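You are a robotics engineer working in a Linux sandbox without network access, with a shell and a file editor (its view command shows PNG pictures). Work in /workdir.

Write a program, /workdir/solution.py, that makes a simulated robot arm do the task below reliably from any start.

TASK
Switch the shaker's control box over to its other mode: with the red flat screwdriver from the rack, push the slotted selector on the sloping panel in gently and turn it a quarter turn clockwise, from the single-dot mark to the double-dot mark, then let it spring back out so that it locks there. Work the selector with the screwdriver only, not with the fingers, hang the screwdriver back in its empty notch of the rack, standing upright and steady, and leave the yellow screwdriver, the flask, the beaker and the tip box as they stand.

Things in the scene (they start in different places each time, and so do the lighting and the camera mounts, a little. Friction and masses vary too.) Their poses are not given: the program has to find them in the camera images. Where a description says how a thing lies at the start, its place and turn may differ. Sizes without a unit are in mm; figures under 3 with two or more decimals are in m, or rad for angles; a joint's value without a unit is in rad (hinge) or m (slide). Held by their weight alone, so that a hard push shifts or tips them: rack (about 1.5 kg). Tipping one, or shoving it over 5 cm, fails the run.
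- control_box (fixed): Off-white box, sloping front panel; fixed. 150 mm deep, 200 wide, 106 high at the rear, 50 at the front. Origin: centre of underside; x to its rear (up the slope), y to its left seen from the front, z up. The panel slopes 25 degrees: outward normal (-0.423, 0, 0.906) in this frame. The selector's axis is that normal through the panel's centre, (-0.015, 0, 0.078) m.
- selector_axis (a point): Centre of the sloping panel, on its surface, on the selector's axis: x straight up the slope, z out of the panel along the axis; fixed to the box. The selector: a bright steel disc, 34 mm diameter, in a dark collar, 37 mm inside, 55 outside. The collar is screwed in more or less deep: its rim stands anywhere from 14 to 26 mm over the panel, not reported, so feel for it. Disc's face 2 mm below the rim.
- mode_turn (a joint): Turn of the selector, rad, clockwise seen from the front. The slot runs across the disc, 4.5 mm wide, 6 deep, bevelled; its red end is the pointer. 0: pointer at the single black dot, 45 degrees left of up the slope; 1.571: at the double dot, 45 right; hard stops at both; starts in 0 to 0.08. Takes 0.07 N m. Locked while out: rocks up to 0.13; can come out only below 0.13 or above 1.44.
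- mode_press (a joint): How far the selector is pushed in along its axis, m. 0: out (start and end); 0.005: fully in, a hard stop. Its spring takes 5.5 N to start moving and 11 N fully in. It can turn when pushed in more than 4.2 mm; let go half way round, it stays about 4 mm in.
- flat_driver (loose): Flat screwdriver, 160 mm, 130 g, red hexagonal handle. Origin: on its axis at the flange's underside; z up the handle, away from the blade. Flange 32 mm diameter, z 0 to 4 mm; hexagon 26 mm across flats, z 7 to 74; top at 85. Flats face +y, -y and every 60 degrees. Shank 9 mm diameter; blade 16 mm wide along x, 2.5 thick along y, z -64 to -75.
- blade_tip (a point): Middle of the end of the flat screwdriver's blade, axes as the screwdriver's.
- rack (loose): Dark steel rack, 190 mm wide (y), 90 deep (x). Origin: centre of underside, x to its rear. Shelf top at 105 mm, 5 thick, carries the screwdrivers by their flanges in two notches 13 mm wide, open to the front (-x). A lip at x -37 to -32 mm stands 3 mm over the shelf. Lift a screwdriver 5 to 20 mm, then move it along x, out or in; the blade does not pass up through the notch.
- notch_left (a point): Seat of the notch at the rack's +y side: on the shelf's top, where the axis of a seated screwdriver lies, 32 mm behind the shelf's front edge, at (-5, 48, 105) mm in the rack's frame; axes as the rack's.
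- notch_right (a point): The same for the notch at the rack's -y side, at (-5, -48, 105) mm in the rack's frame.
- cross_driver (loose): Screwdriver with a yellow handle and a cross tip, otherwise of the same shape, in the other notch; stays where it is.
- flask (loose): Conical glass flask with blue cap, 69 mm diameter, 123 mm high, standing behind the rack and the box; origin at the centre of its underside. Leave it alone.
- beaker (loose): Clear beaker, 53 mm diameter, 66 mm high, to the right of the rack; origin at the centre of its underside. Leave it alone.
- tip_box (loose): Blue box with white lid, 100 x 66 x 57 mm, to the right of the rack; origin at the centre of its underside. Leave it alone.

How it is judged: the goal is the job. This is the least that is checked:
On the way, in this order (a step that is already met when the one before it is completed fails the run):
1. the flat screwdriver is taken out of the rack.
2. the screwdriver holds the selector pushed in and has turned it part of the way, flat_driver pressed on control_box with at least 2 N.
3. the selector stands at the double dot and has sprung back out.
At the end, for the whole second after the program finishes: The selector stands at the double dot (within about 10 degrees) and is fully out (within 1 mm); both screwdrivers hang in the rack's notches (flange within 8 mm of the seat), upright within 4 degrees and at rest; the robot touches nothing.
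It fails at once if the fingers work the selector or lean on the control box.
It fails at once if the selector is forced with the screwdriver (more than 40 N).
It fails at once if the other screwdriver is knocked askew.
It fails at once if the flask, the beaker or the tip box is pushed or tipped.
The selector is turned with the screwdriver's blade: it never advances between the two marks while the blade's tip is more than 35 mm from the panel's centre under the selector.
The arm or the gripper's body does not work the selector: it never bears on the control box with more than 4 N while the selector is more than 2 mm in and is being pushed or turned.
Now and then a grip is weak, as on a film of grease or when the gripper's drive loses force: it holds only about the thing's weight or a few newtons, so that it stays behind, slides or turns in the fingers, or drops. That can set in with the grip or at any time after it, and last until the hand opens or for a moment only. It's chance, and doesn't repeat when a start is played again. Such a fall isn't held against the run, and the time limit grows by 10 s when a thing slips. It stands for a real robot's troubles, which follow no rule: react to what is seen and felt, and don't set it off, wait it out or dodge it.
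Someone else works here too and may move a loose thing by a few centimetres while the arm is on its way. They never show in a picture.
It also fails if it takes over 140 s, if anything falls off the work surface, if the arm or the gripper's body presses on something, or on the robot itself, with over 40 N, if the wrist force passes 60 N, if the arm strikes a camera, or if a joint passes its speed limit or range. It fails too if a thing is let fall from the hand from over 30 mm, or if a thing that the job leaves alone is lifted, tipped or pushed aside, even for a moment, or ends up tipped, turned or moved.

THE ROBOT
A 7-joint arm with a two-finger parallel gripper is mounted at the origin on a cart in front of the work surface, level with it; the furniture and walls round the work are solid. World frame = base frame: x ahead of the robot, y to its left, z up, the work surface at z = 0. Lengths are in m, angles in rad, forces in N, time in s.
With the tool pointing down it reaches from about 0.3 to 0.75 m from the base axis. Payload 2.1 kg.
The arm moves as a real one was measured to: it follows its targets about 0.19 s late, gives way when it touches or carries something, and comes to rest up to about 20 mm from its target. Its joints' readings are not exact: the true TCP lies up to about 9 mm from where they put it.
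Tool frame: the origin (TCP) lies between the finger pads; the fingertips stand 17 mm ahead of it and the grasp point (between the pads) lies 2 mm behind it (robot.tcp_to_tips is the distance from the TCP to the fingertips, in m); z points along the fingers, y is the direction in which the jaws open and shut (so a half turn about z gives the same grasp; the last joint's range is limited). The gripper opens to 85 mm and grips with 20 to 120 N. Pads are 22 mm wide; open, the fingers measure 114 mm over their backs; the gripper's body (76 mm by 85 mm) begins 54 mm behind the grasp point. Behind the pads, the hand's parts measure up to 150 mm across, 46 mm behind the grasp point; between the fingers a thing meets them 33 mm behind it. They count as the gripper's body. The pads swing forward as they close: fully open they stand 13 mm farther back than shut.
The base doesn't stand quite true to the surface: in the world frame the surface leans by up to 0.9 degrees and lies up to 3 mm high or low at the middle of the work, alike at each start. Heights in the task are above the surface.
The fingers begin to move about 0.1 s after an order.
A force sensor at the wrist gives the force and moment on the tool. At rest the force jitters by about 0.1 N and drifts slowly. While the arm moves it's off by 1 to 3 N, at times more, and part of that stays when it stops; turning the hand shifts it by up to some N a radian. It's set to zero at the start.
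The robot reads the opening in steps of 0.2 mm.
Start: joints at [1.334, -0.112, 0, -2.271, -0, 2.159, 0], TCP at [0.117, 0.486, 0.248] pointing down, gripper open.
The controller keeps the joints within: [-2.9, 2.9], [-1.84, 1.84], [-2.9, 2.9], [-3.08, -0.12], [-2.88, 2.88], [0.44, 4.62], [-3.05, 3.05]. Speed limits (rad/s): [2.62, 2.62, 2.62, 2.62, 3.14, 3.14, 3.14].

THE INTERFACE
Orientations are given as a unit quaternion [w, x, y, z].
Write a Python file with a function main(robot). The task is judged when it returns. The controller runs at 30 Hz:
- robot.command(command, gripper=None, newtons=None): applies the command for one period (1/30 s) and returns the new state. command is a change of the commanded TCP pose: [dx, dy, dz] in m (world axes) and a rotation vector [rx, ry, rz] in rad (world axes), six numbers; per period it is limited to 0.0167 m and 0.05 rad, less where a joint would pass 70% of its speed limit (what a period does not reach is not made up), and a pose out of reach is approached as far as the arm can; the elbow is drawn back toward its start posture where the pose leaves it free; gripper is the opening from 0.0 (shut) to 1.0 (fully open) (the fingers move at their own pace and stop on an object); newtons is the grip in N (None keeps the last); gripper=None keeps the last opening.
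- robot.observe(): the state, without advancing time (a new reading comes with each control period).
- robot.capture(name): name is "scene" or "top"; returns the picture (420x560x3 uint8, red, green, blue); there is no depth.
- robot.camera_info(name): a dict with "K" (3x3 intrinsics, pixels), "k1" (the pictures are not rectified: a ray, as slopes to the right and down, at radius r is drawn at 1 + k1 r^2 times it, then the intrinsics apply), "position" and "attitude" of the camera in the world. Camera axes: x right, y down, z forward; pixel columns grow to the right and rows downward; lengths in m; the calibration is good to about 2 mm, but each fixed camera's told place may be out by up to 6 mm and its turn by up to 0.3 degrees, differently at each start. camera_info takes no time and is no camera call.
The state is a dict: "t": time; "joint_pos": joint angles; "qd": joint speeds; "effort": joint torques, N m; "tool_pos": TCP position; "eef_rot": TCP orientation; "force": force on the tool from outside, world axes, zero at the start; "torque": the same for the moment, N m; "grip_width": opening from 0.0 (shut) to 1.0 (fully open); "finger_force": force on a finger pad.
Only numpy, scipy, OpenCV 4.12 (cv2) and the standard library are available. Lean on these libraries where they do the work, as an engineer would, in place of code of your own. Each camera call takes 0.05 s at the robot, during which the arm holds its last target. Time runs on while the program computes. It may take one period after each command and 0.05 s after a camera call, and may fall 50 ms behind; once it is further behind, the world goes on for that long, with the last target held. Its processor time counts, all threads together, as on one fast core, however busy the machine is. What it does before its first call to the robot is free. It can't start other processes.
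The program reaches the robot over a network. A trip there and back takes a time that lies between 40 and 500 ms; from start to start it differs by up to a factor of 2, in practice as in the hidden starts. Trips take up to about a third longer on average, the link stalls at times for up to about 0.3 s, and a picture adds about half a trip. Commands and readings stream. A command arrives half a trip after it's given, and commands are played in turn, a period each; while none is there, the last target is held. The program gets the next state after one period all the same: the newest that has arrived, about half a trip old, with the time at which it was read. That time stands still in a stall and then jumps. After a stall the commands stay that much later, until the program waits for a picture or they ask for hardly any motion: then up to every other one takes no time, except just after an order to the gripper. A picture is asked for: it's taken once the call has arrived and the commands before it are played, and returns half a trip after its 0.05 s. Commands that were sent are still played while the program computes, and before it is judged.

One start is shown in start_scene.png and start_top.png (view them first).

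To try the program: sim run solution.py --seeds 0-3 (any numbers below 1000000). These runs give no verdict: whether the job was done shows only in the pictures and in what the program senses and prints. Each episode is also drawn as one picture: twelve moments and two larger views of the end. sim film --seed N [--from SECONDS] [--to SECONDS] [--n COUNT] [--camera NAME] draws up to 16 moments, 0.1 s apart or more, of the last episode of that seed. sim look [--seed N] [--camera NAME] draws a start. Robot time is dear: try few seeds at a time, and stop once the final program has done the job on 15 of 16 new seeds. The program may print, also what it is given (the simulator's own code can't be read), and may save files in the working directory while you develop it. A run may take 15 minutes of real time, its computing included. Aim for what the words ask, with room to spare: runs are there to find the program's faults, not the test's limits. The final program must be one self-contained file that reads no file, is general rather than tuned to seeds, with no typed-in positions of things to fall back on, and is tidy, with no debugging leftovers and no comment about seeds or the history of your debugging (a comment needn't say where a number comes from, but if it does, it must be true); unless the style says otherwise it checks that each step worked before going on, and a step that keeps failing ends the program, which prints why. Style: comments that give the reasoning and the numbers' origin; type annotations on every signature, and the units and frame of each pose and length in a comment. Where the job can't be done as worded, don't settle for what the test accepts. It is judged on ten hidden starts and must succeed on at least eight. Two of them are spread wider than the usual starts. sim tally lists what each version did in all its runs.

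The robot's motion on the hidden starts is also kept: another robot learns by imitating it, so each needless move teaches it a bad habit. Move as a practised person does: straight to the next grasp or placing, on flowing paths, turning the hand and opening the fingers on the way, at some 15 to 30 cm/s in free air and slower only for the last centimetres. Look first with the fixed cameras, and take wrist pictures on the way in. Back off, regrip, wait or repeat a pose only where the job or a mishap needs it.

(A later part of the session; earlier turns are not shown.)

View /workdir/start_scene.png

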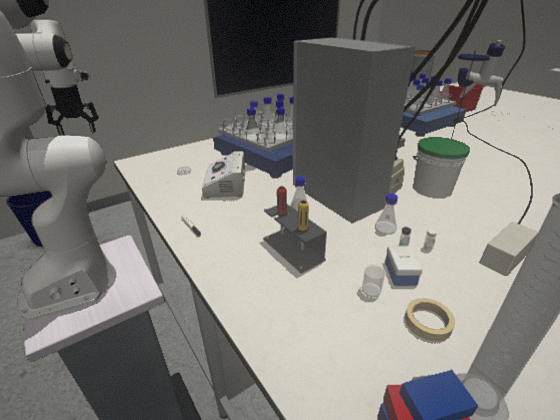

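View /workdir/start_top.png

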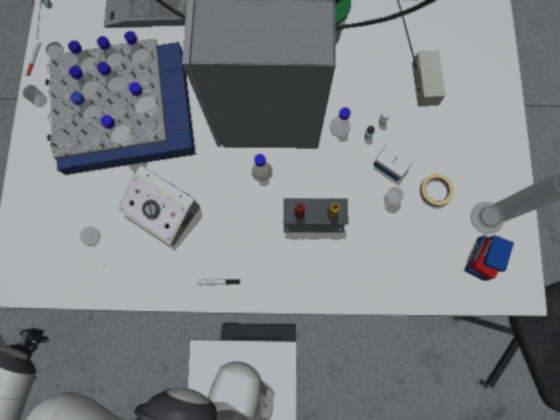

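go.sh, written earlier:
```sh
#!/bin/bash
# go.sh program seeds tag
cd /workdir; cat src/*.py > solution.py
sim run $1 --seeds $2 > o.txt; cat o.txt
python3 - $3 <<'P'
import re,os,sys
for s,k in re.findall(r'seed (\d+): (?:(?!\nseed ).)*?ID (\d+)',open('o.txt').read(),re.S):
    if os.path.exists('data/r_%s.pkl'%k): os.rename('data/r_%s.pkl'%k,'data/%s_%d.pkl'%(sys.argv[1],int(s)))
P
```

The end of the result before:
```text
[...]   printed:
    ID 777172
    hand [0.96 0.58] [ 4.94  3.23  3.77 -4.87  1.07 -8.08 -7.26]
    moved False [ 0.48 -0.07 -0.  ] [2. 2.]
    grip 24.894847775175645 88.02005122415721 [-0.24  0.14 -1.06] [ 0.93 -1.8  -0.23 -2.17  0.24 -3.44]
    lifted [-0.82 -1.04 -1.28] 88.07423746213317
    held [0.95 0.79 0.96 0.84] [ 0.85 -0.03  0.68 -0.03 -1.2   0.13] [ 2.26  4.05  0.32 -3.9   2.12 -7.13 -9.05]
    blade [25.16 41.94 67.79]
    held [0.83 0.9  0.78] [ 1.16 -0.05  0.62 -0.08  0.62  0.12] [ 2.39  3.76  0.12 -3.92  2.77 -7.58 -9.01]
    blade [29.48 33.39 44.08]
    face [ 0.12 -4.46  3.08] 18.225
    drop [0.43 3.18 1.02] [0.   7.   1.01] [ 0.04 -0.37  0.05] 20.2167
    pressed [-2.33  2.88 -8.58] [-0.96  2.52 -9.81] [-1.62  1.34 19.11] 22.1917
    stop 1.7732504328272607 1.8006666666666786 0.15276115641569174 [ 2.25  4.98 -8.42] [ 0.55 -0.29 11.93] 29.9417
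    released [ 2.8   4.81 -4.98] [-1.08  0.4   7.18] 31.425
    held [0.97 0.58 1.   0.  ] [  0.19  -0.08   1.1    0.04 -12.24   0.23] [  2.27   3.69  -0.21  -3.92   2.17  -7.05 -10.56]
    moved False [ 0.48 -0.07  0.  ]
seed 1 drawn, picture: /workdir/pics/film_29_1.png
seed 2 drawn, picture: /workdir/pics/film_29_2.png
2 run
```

```bash
cd /workdir; export OMP_NUM_THREADS=1; python3 dev/tp.py t2_2; python3 dev/lp.py t2_2; cat > dev/bv.py <<'E'
from lib import *
from pv import pics
ims=[]
for f in sys.argv[1:]:
    P=pics(f)
    for i,p in enumerate(P):
        if p.name=='scene' and p.scene.held is not None:
            s=p.scene; s.backdrop={'top':P[0],'scene':P[1]}; s.follow_hand([p]); x=s.state
            c=S.carry(s.driver_pose(x,p.joints),(0,0,-.05)); m=s.blade_misfits(p)
            row=[overlay(p,x,[],c,20,8,1)]
            for k in range(3):
                sh=s.driver_shape(p,[S.SHANK,S.carry(S.spin(k*np.pi/3),S.BLADE)],'dark'); im=overlay(p,x,[S.Sighting(p,[sh],[],0)],c,20,8,1); cv2.putText(im,'%.1f'%m[k],(5,25),0,.8,(0,0,255),2); row.append(im)
            cv2.putText(row[0],f+' %d'%i,(5,25),0,.8,(0,0,255),2); ims+=row
cv2.imwrite('pics/m.png',mont(ims,4))
E
python3 dev/bv.py t2_1 t2_2
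```

View /workdir/pics/m.png

View /workdir/pics/p2.png

View /workdir/pics/p.png

View /workdir/pics/film_29_2.png

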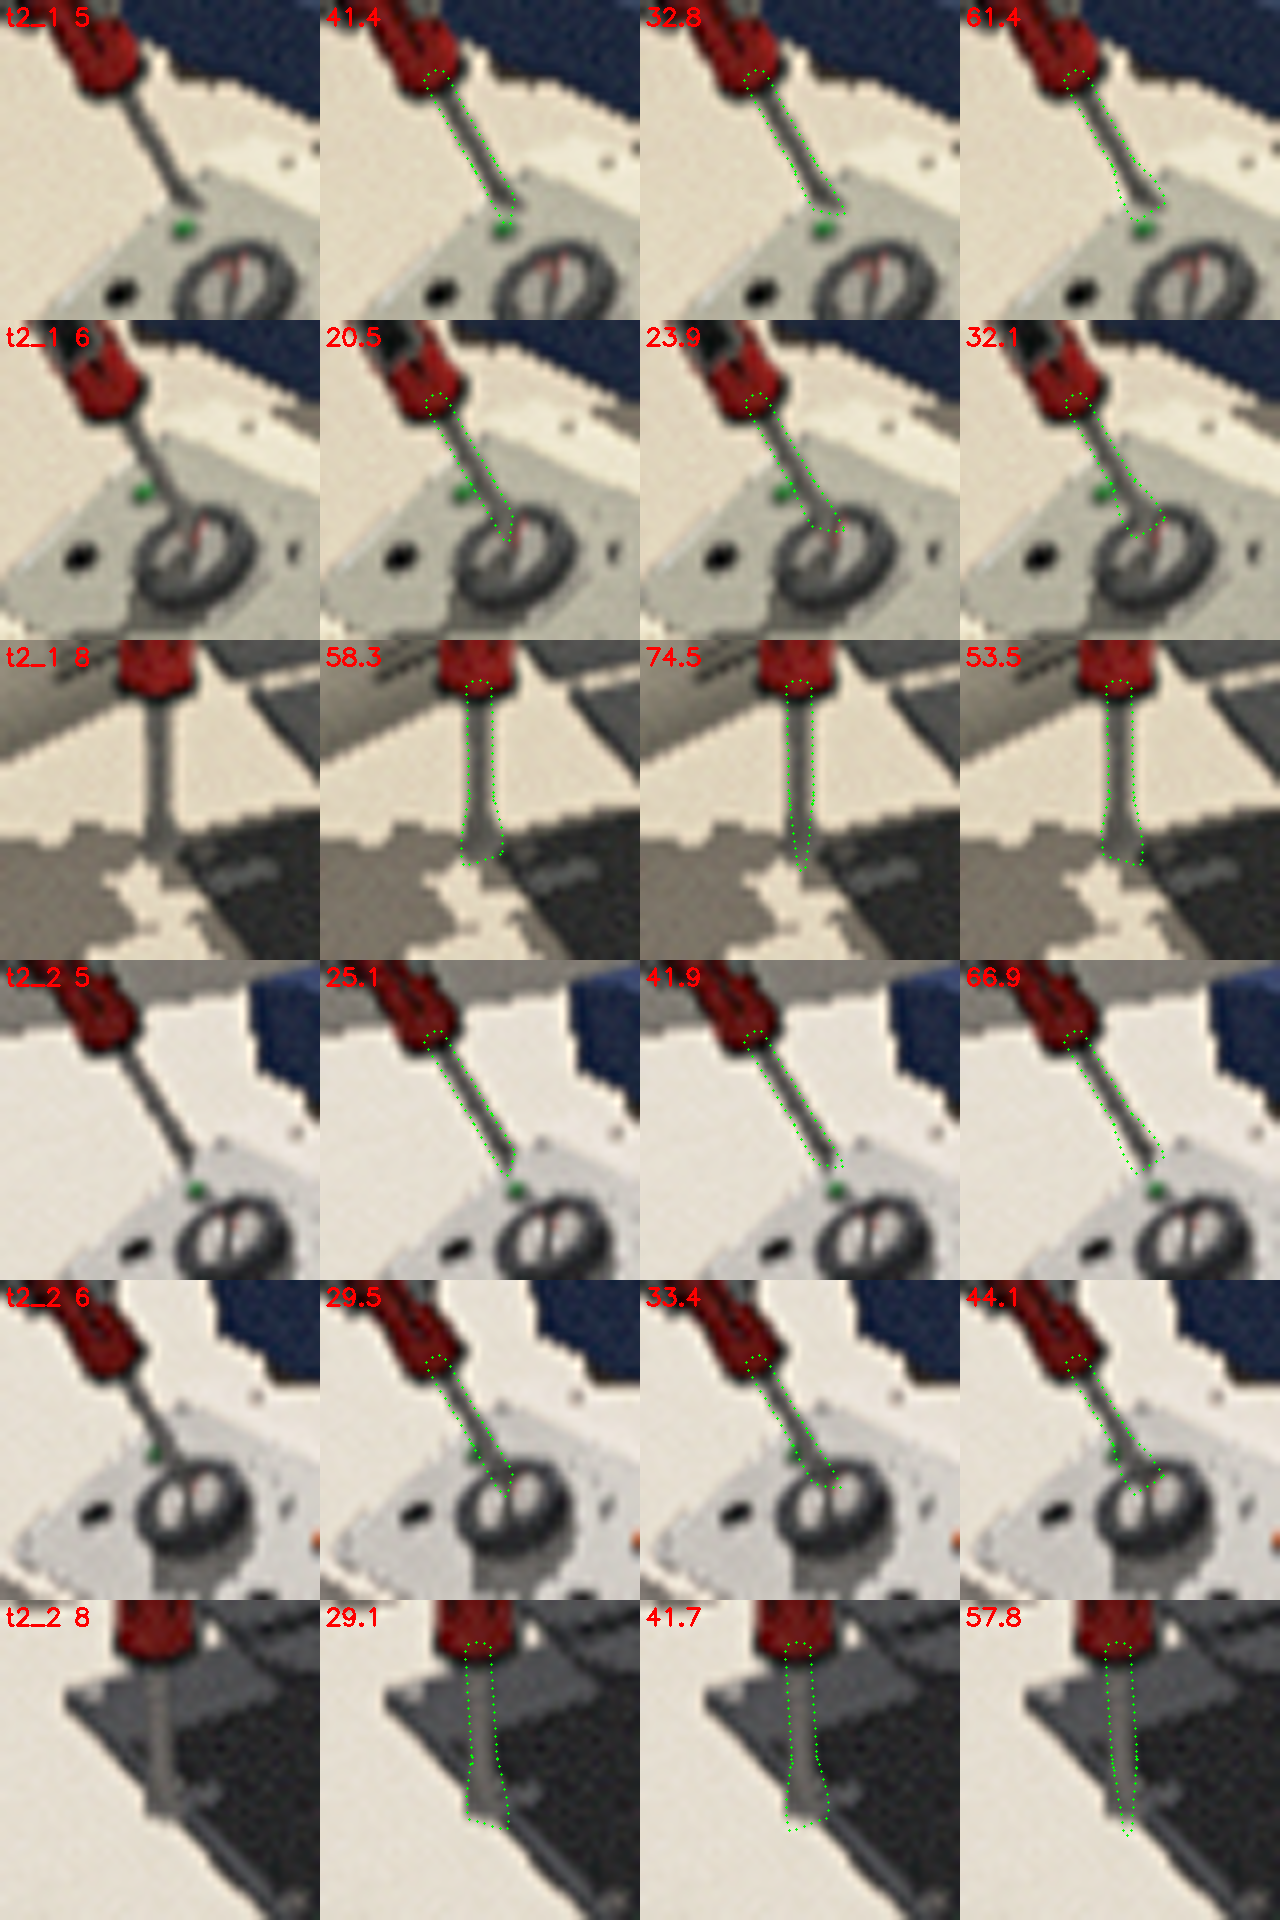

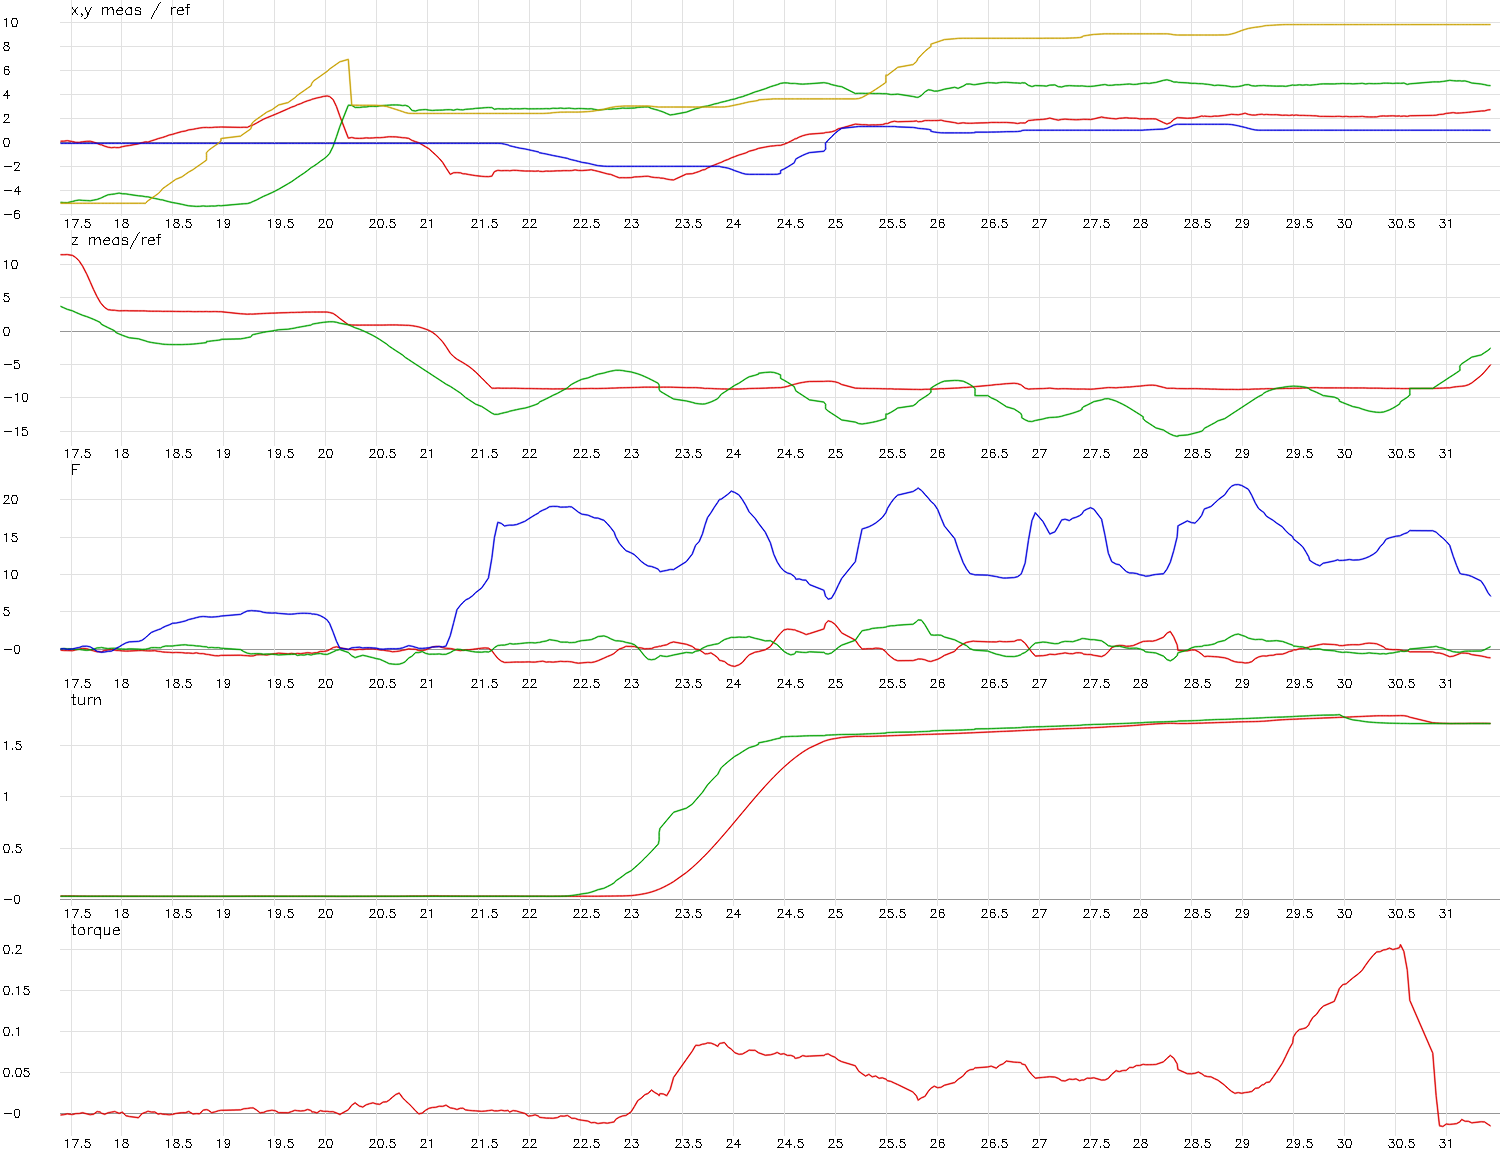

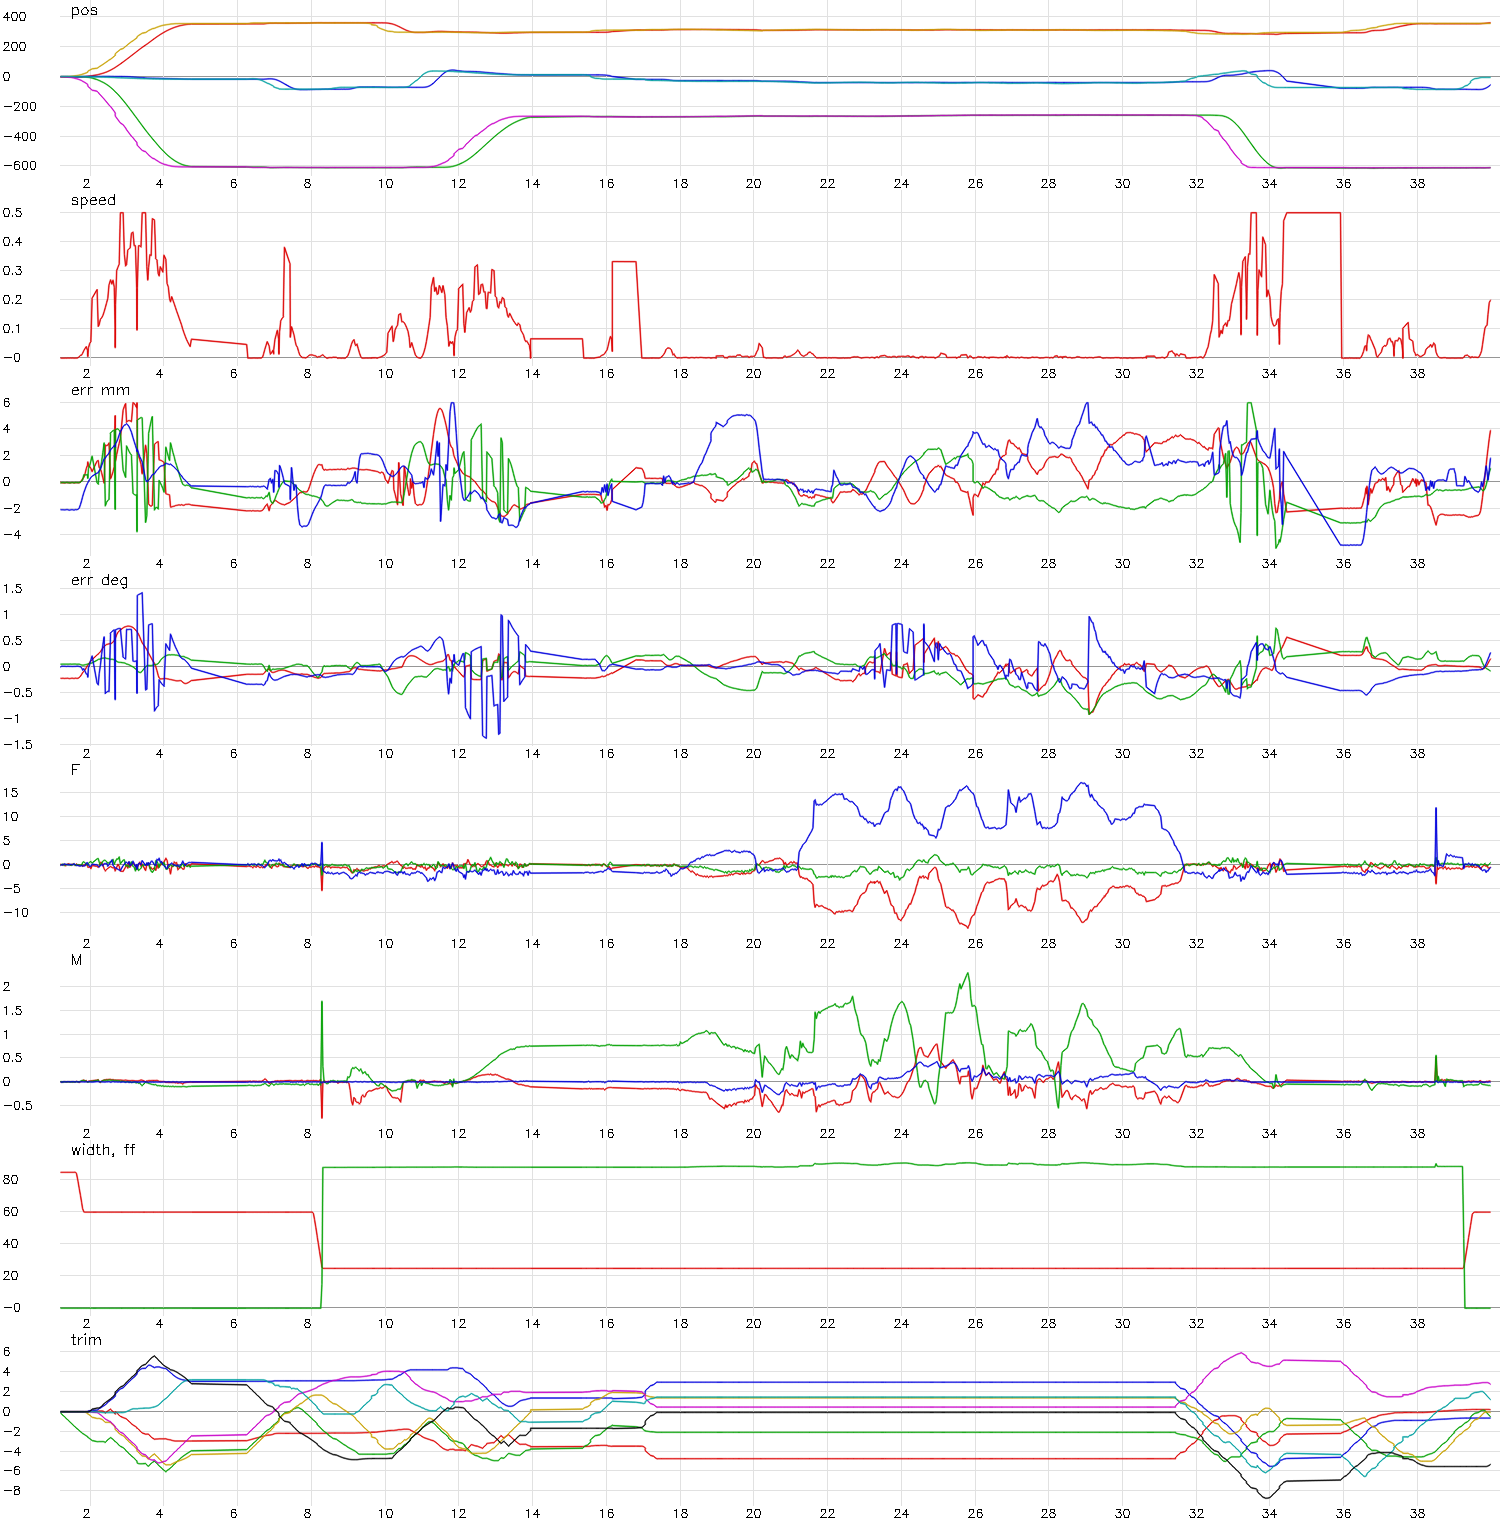

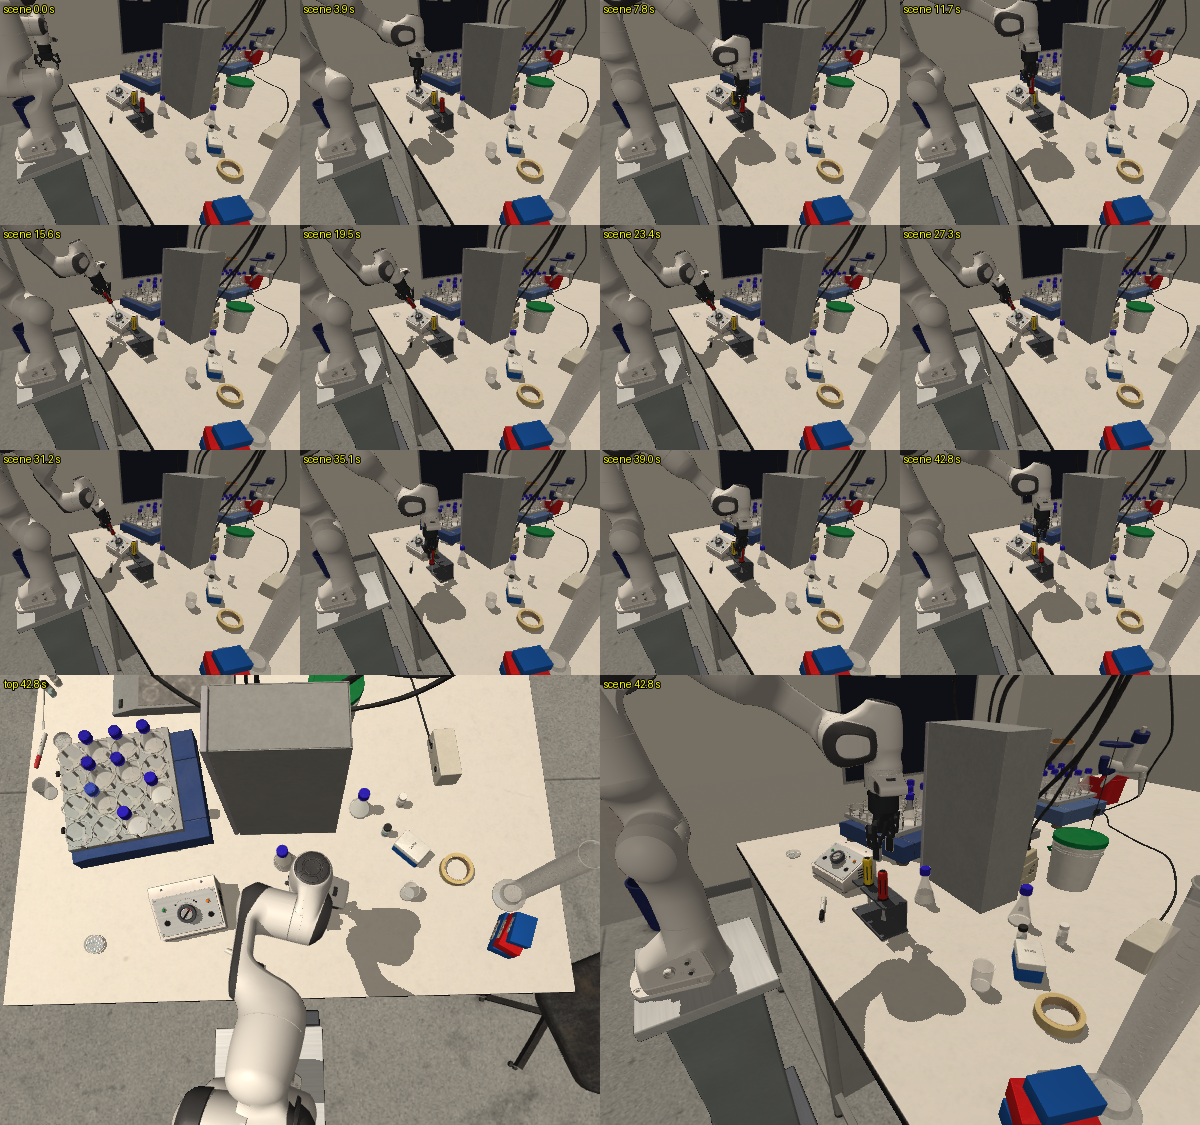

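```bash
cd /workdir; export OMP_NUM_THREADS=1; python3 dev/tp.py t2_1; sed -i 's/^R=\[sysid(0),sysid(1)\]+\[pics(f) for f in sys.argv\[1:\]\]/def still(P,f): return [p for i,p in enumerate(P) if not (f.startswith("t1") and i in (5,6,7,13,15))]\nR=[sysid(0),sysid(1)]+[still(pics(f),f) for f in sys.argv[1:]]/' dev/calib2.py; J=15 python3 dev/calib2.py t1_0 t1_1 t2_1 t2_2
```

View /workdir/pics/p2.png

View /workdir/pics/m.png

```text
[   0.57   -0.09  -71.59   35.04   33.56 -211.36    3.13   -0.78] [  3.6    1.59  -3.29  -3.73  21.36  -8.69 -12.18] [ 0. -0. -0. -0.  0. -0.  0.  0.  0.  0. -0. -0.] [-0.35  4.27 -1.01] 0.2860445056070958
[   0.57   -1.22  -71.46   35.18   33.49 -217.23    3.34   -0.45] [  4.23   1.09  -4.5   -3.55  28.5  -10.07 -16.96] [ 0. -0. -0. -0.  0. -0.  0.  0.  0.  0. -0. -0.] [-0.04  4.16 -1.17] 0.25390777680141285
[   0.58   -1.58  -71.42   35.26   33.46 -220.71    3.44   -0.28] [  4.48   0.9   -5.01  -3.57  30.78 -10.23 -18.56] [ 0. -0. -0. -0.  0. -0.  0.  0.  0.  0. -0. -0.] [ 0.07  4.23 -1.16] 0.24437458578873864
[   0.6    -1.7   -71.43   35.31   33.44 -222.77    3.5    -0.25] [  4.56   0.7   -5.24  -3.74  31.55 -10.21 -19.03] [ 0. -0. -0. -0.  0. -0.  0.  0.  0.  0. -0. -0.] [ 0.17  4.18 -1.13] 0.24368231454481362
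[[  4.9  -1.2  -3.3  -5.4  30.4 -11.1 -17.   -7.8   3.1  -3.   14.8  28.2   5.1   1.8  -1.3  -5.    1.8  -0.5   2.7  -1.8   2.3   2.7   1.5  -3.    0.1]
 [  3.5  -0.8  -4.7  -3.6  29.3 -12.1 -17.2  -6.6   2.   -2.5  14.4  27.4   3.1   3.6  -1.6  -2.2  -1.5   0.8   1.    1.2   3.3   3.7  -1.3  -1.2  -0.3]
 [  2.8   0.6  -7.9  -6.6  34.   -7.1 -11.5  -2.7   4.2  -3.5  29.8  -0.3 -13.2   0.7   2.3   0.8  -1.6  -0.6  -2.4   2.4   5.4   3.6   0.8  -0.5   0.7]
 [  4.6   1.1  -6.   -3.5  33.8  -9.5 -15.6  -2.5   5.5  -2.6  29.1   5.7  -5.2  -0.2  -2.4  -2.5  -1.6  -0.7  -0.4   3.7  -1.9   0.4   2.8   1.9  -0.7]
 [  6.1   4.   -3.7  -1.5  32.2 -10.5 -26.3  -1.9   7.4  -3.6  28.2   8.2  10.9  -2.3  -2.5  -1.6  -0.8   1.3  -1.7   1.9  -2.9  -0.5   2.9   1.9  -1.1]
 [  5.3   1.3  -4.8  -2.3  27.9 -11.8 -25.1  -3.1   5.6  -2.7  25.5  10.2   9.2   3.   -2.5  -3.   -2.1   2.2   0.1   0.1   2.5   2.8  -1.1  -0.8  -0.4]]
[ 1.09  1.7   1.52  1.71  2.28  1.68  5.25  2.22  1.8   0.42  6.53 10.79  8.38  1.99  1.69  1.72  1.27  1.1   1.67  1.73  2.91  1.59  1.69  1.74  0.56]
[0.58 0.7  0.66 0.12 0.08 6.14 0.22 0.48 3.36 2.16 3.49 2.25 3.33 2.89 3.64 0.01 0.01 0.01 0.01 0.01 0.01 0.01 0.01 0.01 0.01 0.01 0.01 0.68 1.05 1.18]
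```

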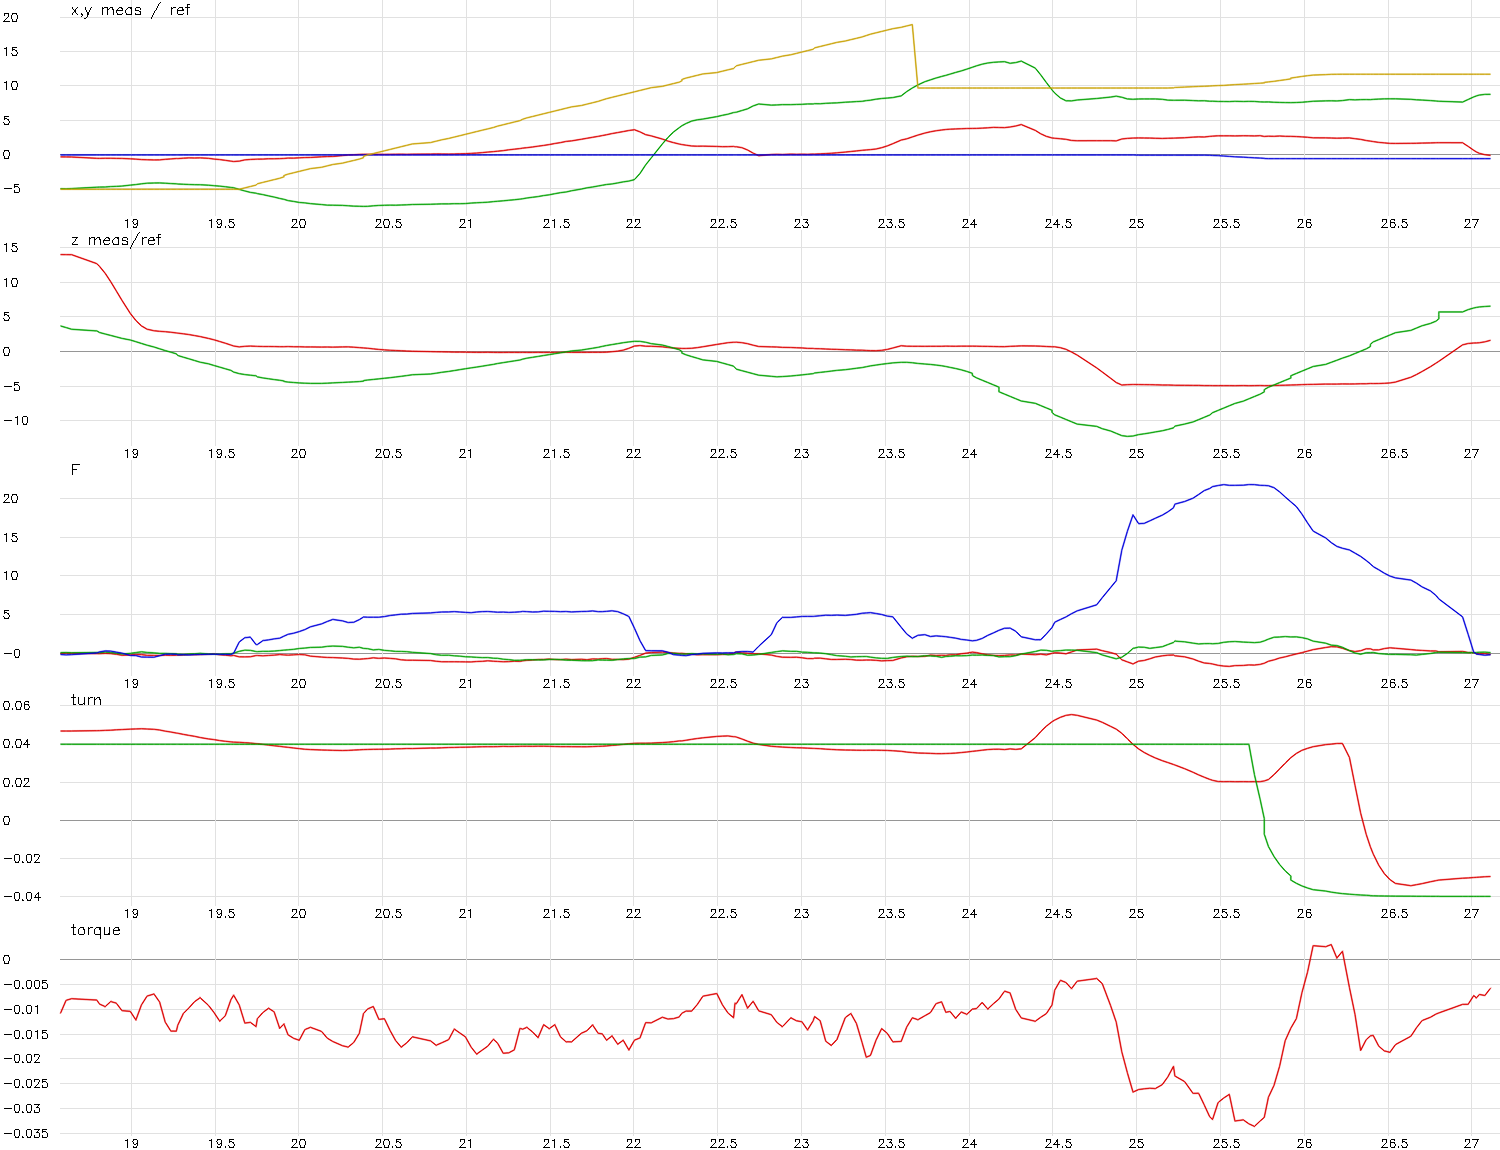

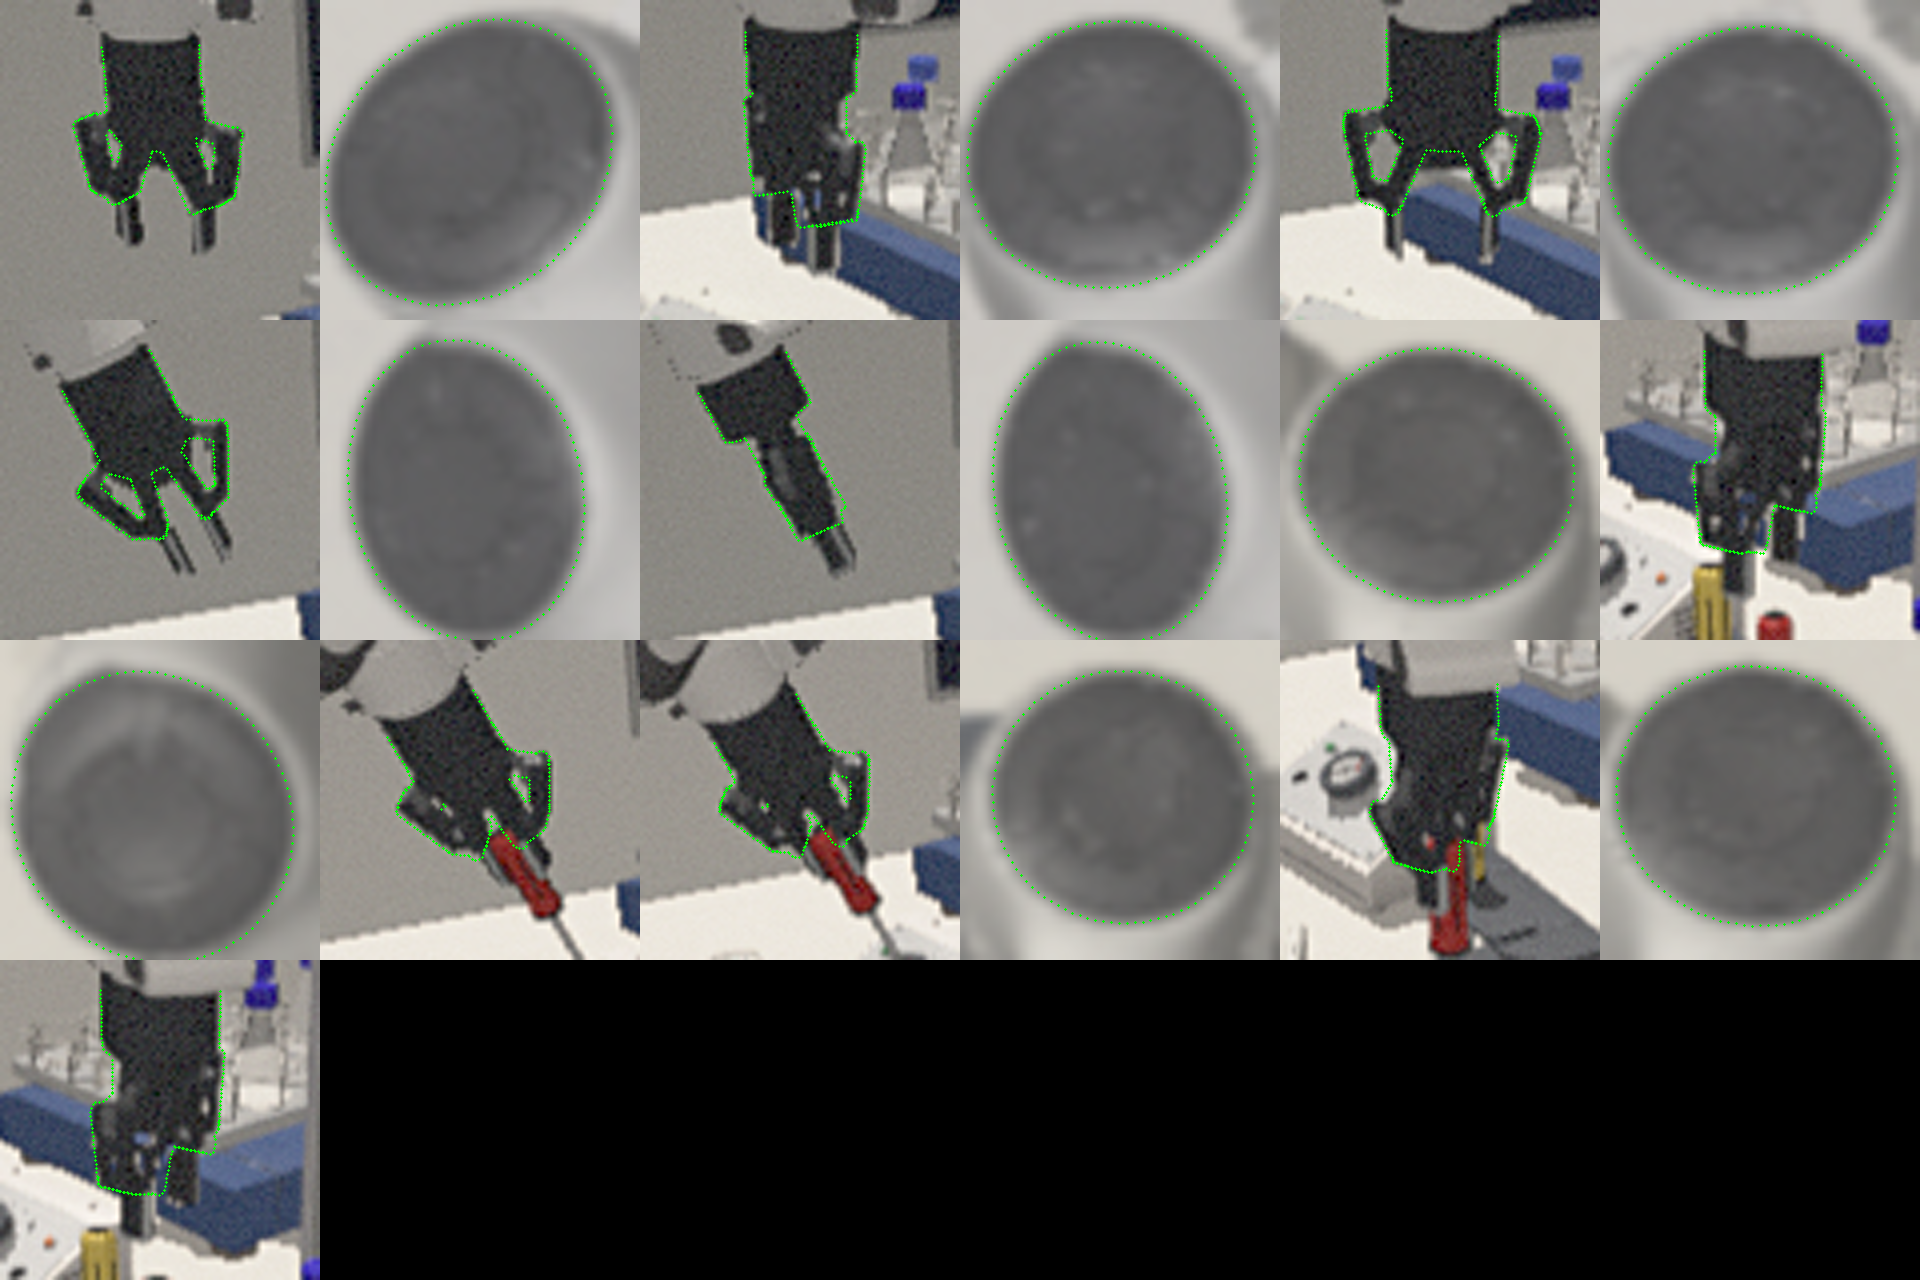

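```bash
cd /workdir; cat > dev/t3.py <<'E'
import numpy as np, types
H=types.ModuleType('H'); exec(open('/workdir/dev/harness.py').read(),H.__dict__)
S=H.load()
from solution import *
def main(robot):
    def body(D):
        arm=Arm(robot); arm.look('top'); arm.look('scene')
        for p,lean,yaw in [((.33,.33,.27),(0,-.5),1.2),((.45,.25,.25),(.5,-.2),0),((.38,.1,.25),(-.6,0),-1.2),((.3,0,.12),(0,0),-2.0),((.33,-.15,.26),(0,-.3),-1),((.55,-.2,.3),(0,.3),0),
                           ((.45,-.3,.27),(.6,0),.8),((.33,-.3,.13),(-.3,0),1.6),((.4,-.15,.28),(-.5,-.5),1.9),((.58,.1,.26),(0,-.7),1.0)]:
            T=pose(p,(*lean,0))@spin(yaw)@pose(rotvec=(np.pi,0,0))
            low=min(arm.goal[2,3],p[2])<.2
            mid=T.copy(); mid[:3,3]=(.3,(p[1]+arm.goal[1,3])/2,.27)
            arm.glide([(mid,.2),(T,.2)] if low else [(T,.2)],np.eye(4),.04); arm.wait(.3); arm.look('top'); arm.look('scene')
    H.run(robot,S,body)
E
dev/go.sh dev/t3.py 13-14 t3;  export OMP_NUM_THREADS=1; J=20 C=2 python3 dev/calib2.py t1_0 t1_1 t2_1 t2_2 t3_13 t3_14
```

View /workdir/pics/m.png

```text
seed 13: ran (38.48 s)
  peaks (forces smoothed over 0.04 s; joint_speed as a share of its limit): {'wrist_N': 2.08, 'joint_speed': 0.64}
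  printed:
    ID 583636
seed 14: ran (37.56 s)
  peaks (forces smoothed over 0.04 s; joint_speed as a share of its limit): {'wrist_N': 2.11, 'joint_speed': 0.6}
  printed:
    ID 600990
seed 13 drawn, picture: /workdir/pics/film_31_13.png
seed 14 drawn, picture: /workdir/pics/film_31_14.png
2 run
[   0.3    -1.38  -71.71   35.29   33.39 -219.92    3.34   -0.35] [  6.02  -0.24  -6.64  -4.03  30.69 -10.29 -17.82] [ 1.33 -1.32 -1.84 -1.1   0.48 -0.61  1.53  1.95  1.49  1.53  0.05  0.21] [ 0.76  3.11 -2.97] 0.26623477261299255
[   0.16   -1.23  -71.85   35.28   33.38 -218.59    3.26   -0.38] [  6.08  -0.49  -6.95  -4.09  30.41 -10.47 -17.45] [ 1.18 -1.6  -2.01 -1.39  0.72 -0.73  1.65  2.3   1.49  1.81  0.13  0.4 ] [ 0.88  2.73 -3.48] 0.2610742297661733
[   0.11   -1.14  -71.9    35.26   33.37 -217.87    3.23   -0.38] [  6.13  -0.55  -6.98  -4.17  30.24 -10.48 -17.3 ] [ 1.15 -1.62 -2.04 -1.42  0.77 -0.8   1.67  2.41  1.53  1.89  0.16  0.46] [ 0.9   2.69 -3.66] 0.26229726683143795
[   0.07   -1.11  -71.94   35.25   33.36 -217.35    3.21   -0.38] [  6.16  -0.52  -6.93  -4.14  30.16 -10.5  -17.2 ] [ 1.18 -1.62 -2.   -1.41  0.73 -0.83  1.67  2.44  1.53  1.91  0.14  0.4 ] [ 0.9   2.68 -3.72] 0.2619869502047041
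[[  6.3  -2.1  -4.5  -5.5  30.  -11.4 -15.9  -7.9   3.1  -2.7  15.2  27.9   4.4   1.5  -2.8  -5.7   0.8   0.    1.7  -1.4   3.9   2.3   2.9  -2.9   0.7]
 [  4.8  -1.6  -6.   -3.8  28.9 -12.2 -16.2  -6.6   1.9  -2.2  14.7  27.1   2.3   3.3  -2.7  -2.7  -2.1   1.4  -0.1   1.7   4.9   3.4   0.1  -1.3   0.4]
 [  4.3  -1.3  -9.5  -6.9  33.9  -7.5 -10.6  -2.8   4.2  -2.6  29.9  -1.4 -14.    0.2   1.1  -0.   -2.2   0.   -3.2   2.5   7.5   3.3   2.5  -0.3   1. ]
 [  5.8  -0.7  -8.5  -3.7  33.5 -10.  -14.6  -2.7   4.8  -1.8  29.    4.7  -7.2  -0.4  -3.8  -3.8  -2.6  -0.   -1.3   4.5   0.4   0.3   4.8   2.2  -0.4]
 [  7.1   2.5  -6.   -1.2  31.9 -11.2 -25.4  -2.    6.7  -2.6  27.9   7.    8.9  -2.4  -3.9  -2.9  -1.7   2.   -2.7   2.7  -0.8  -0.4   4.8   2.1  -1. ]
 [  6.7  -0.   -6.7  -2.2  27.3 -12.3 -24.3  -3.2   5.4  -2.1  25.6   9.5   8.3   2.6  -3.6  -4.   -2.7   2.9  -0.7   0.6   4.5   2.9   0.4  -0.7  -0.1]
 [  6.4  -1.1  -8.7  -5.1  29.1  -9.7 -15.9  -3.6  -3.7  -4.8  -2.9  25.9  -9.6   3.    0.1  -1.6   0.    0.1   0.1   1.    3.    2.8  -0.4   1.7   1.1]
 [  8.   -0.   -6.3  -5.   28.4  -9.7 -16.   -4.7  -2.6  -5.1  -4.7  25.3  -5.2   4.   -1.   -0.   -2.9   0.8  -1.5   5.4   1.3   1.1   2.9   0.7   2.6]]
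[ 1.12  1.34  1.58  1.74  2.28  1.49  4.65  1.95  3.52  1.16 13.13 11.19  8.08  2.05  1.78  1.86  1.26  1.02  1.46  2.03  2.52  1.36  1.88  1.69  1.04]
[0.23 0.27 0.25 0.08 0.06 3.55 0.16 0.26 2.47 1.7  2.23 1.66 2.13 1.92 2.63 1.19 1.06 1.09 0.99 1.24 1.13 1.12 1.14 1.03 1.07 1.04 1.32 0.54 0.92 1.18]
```

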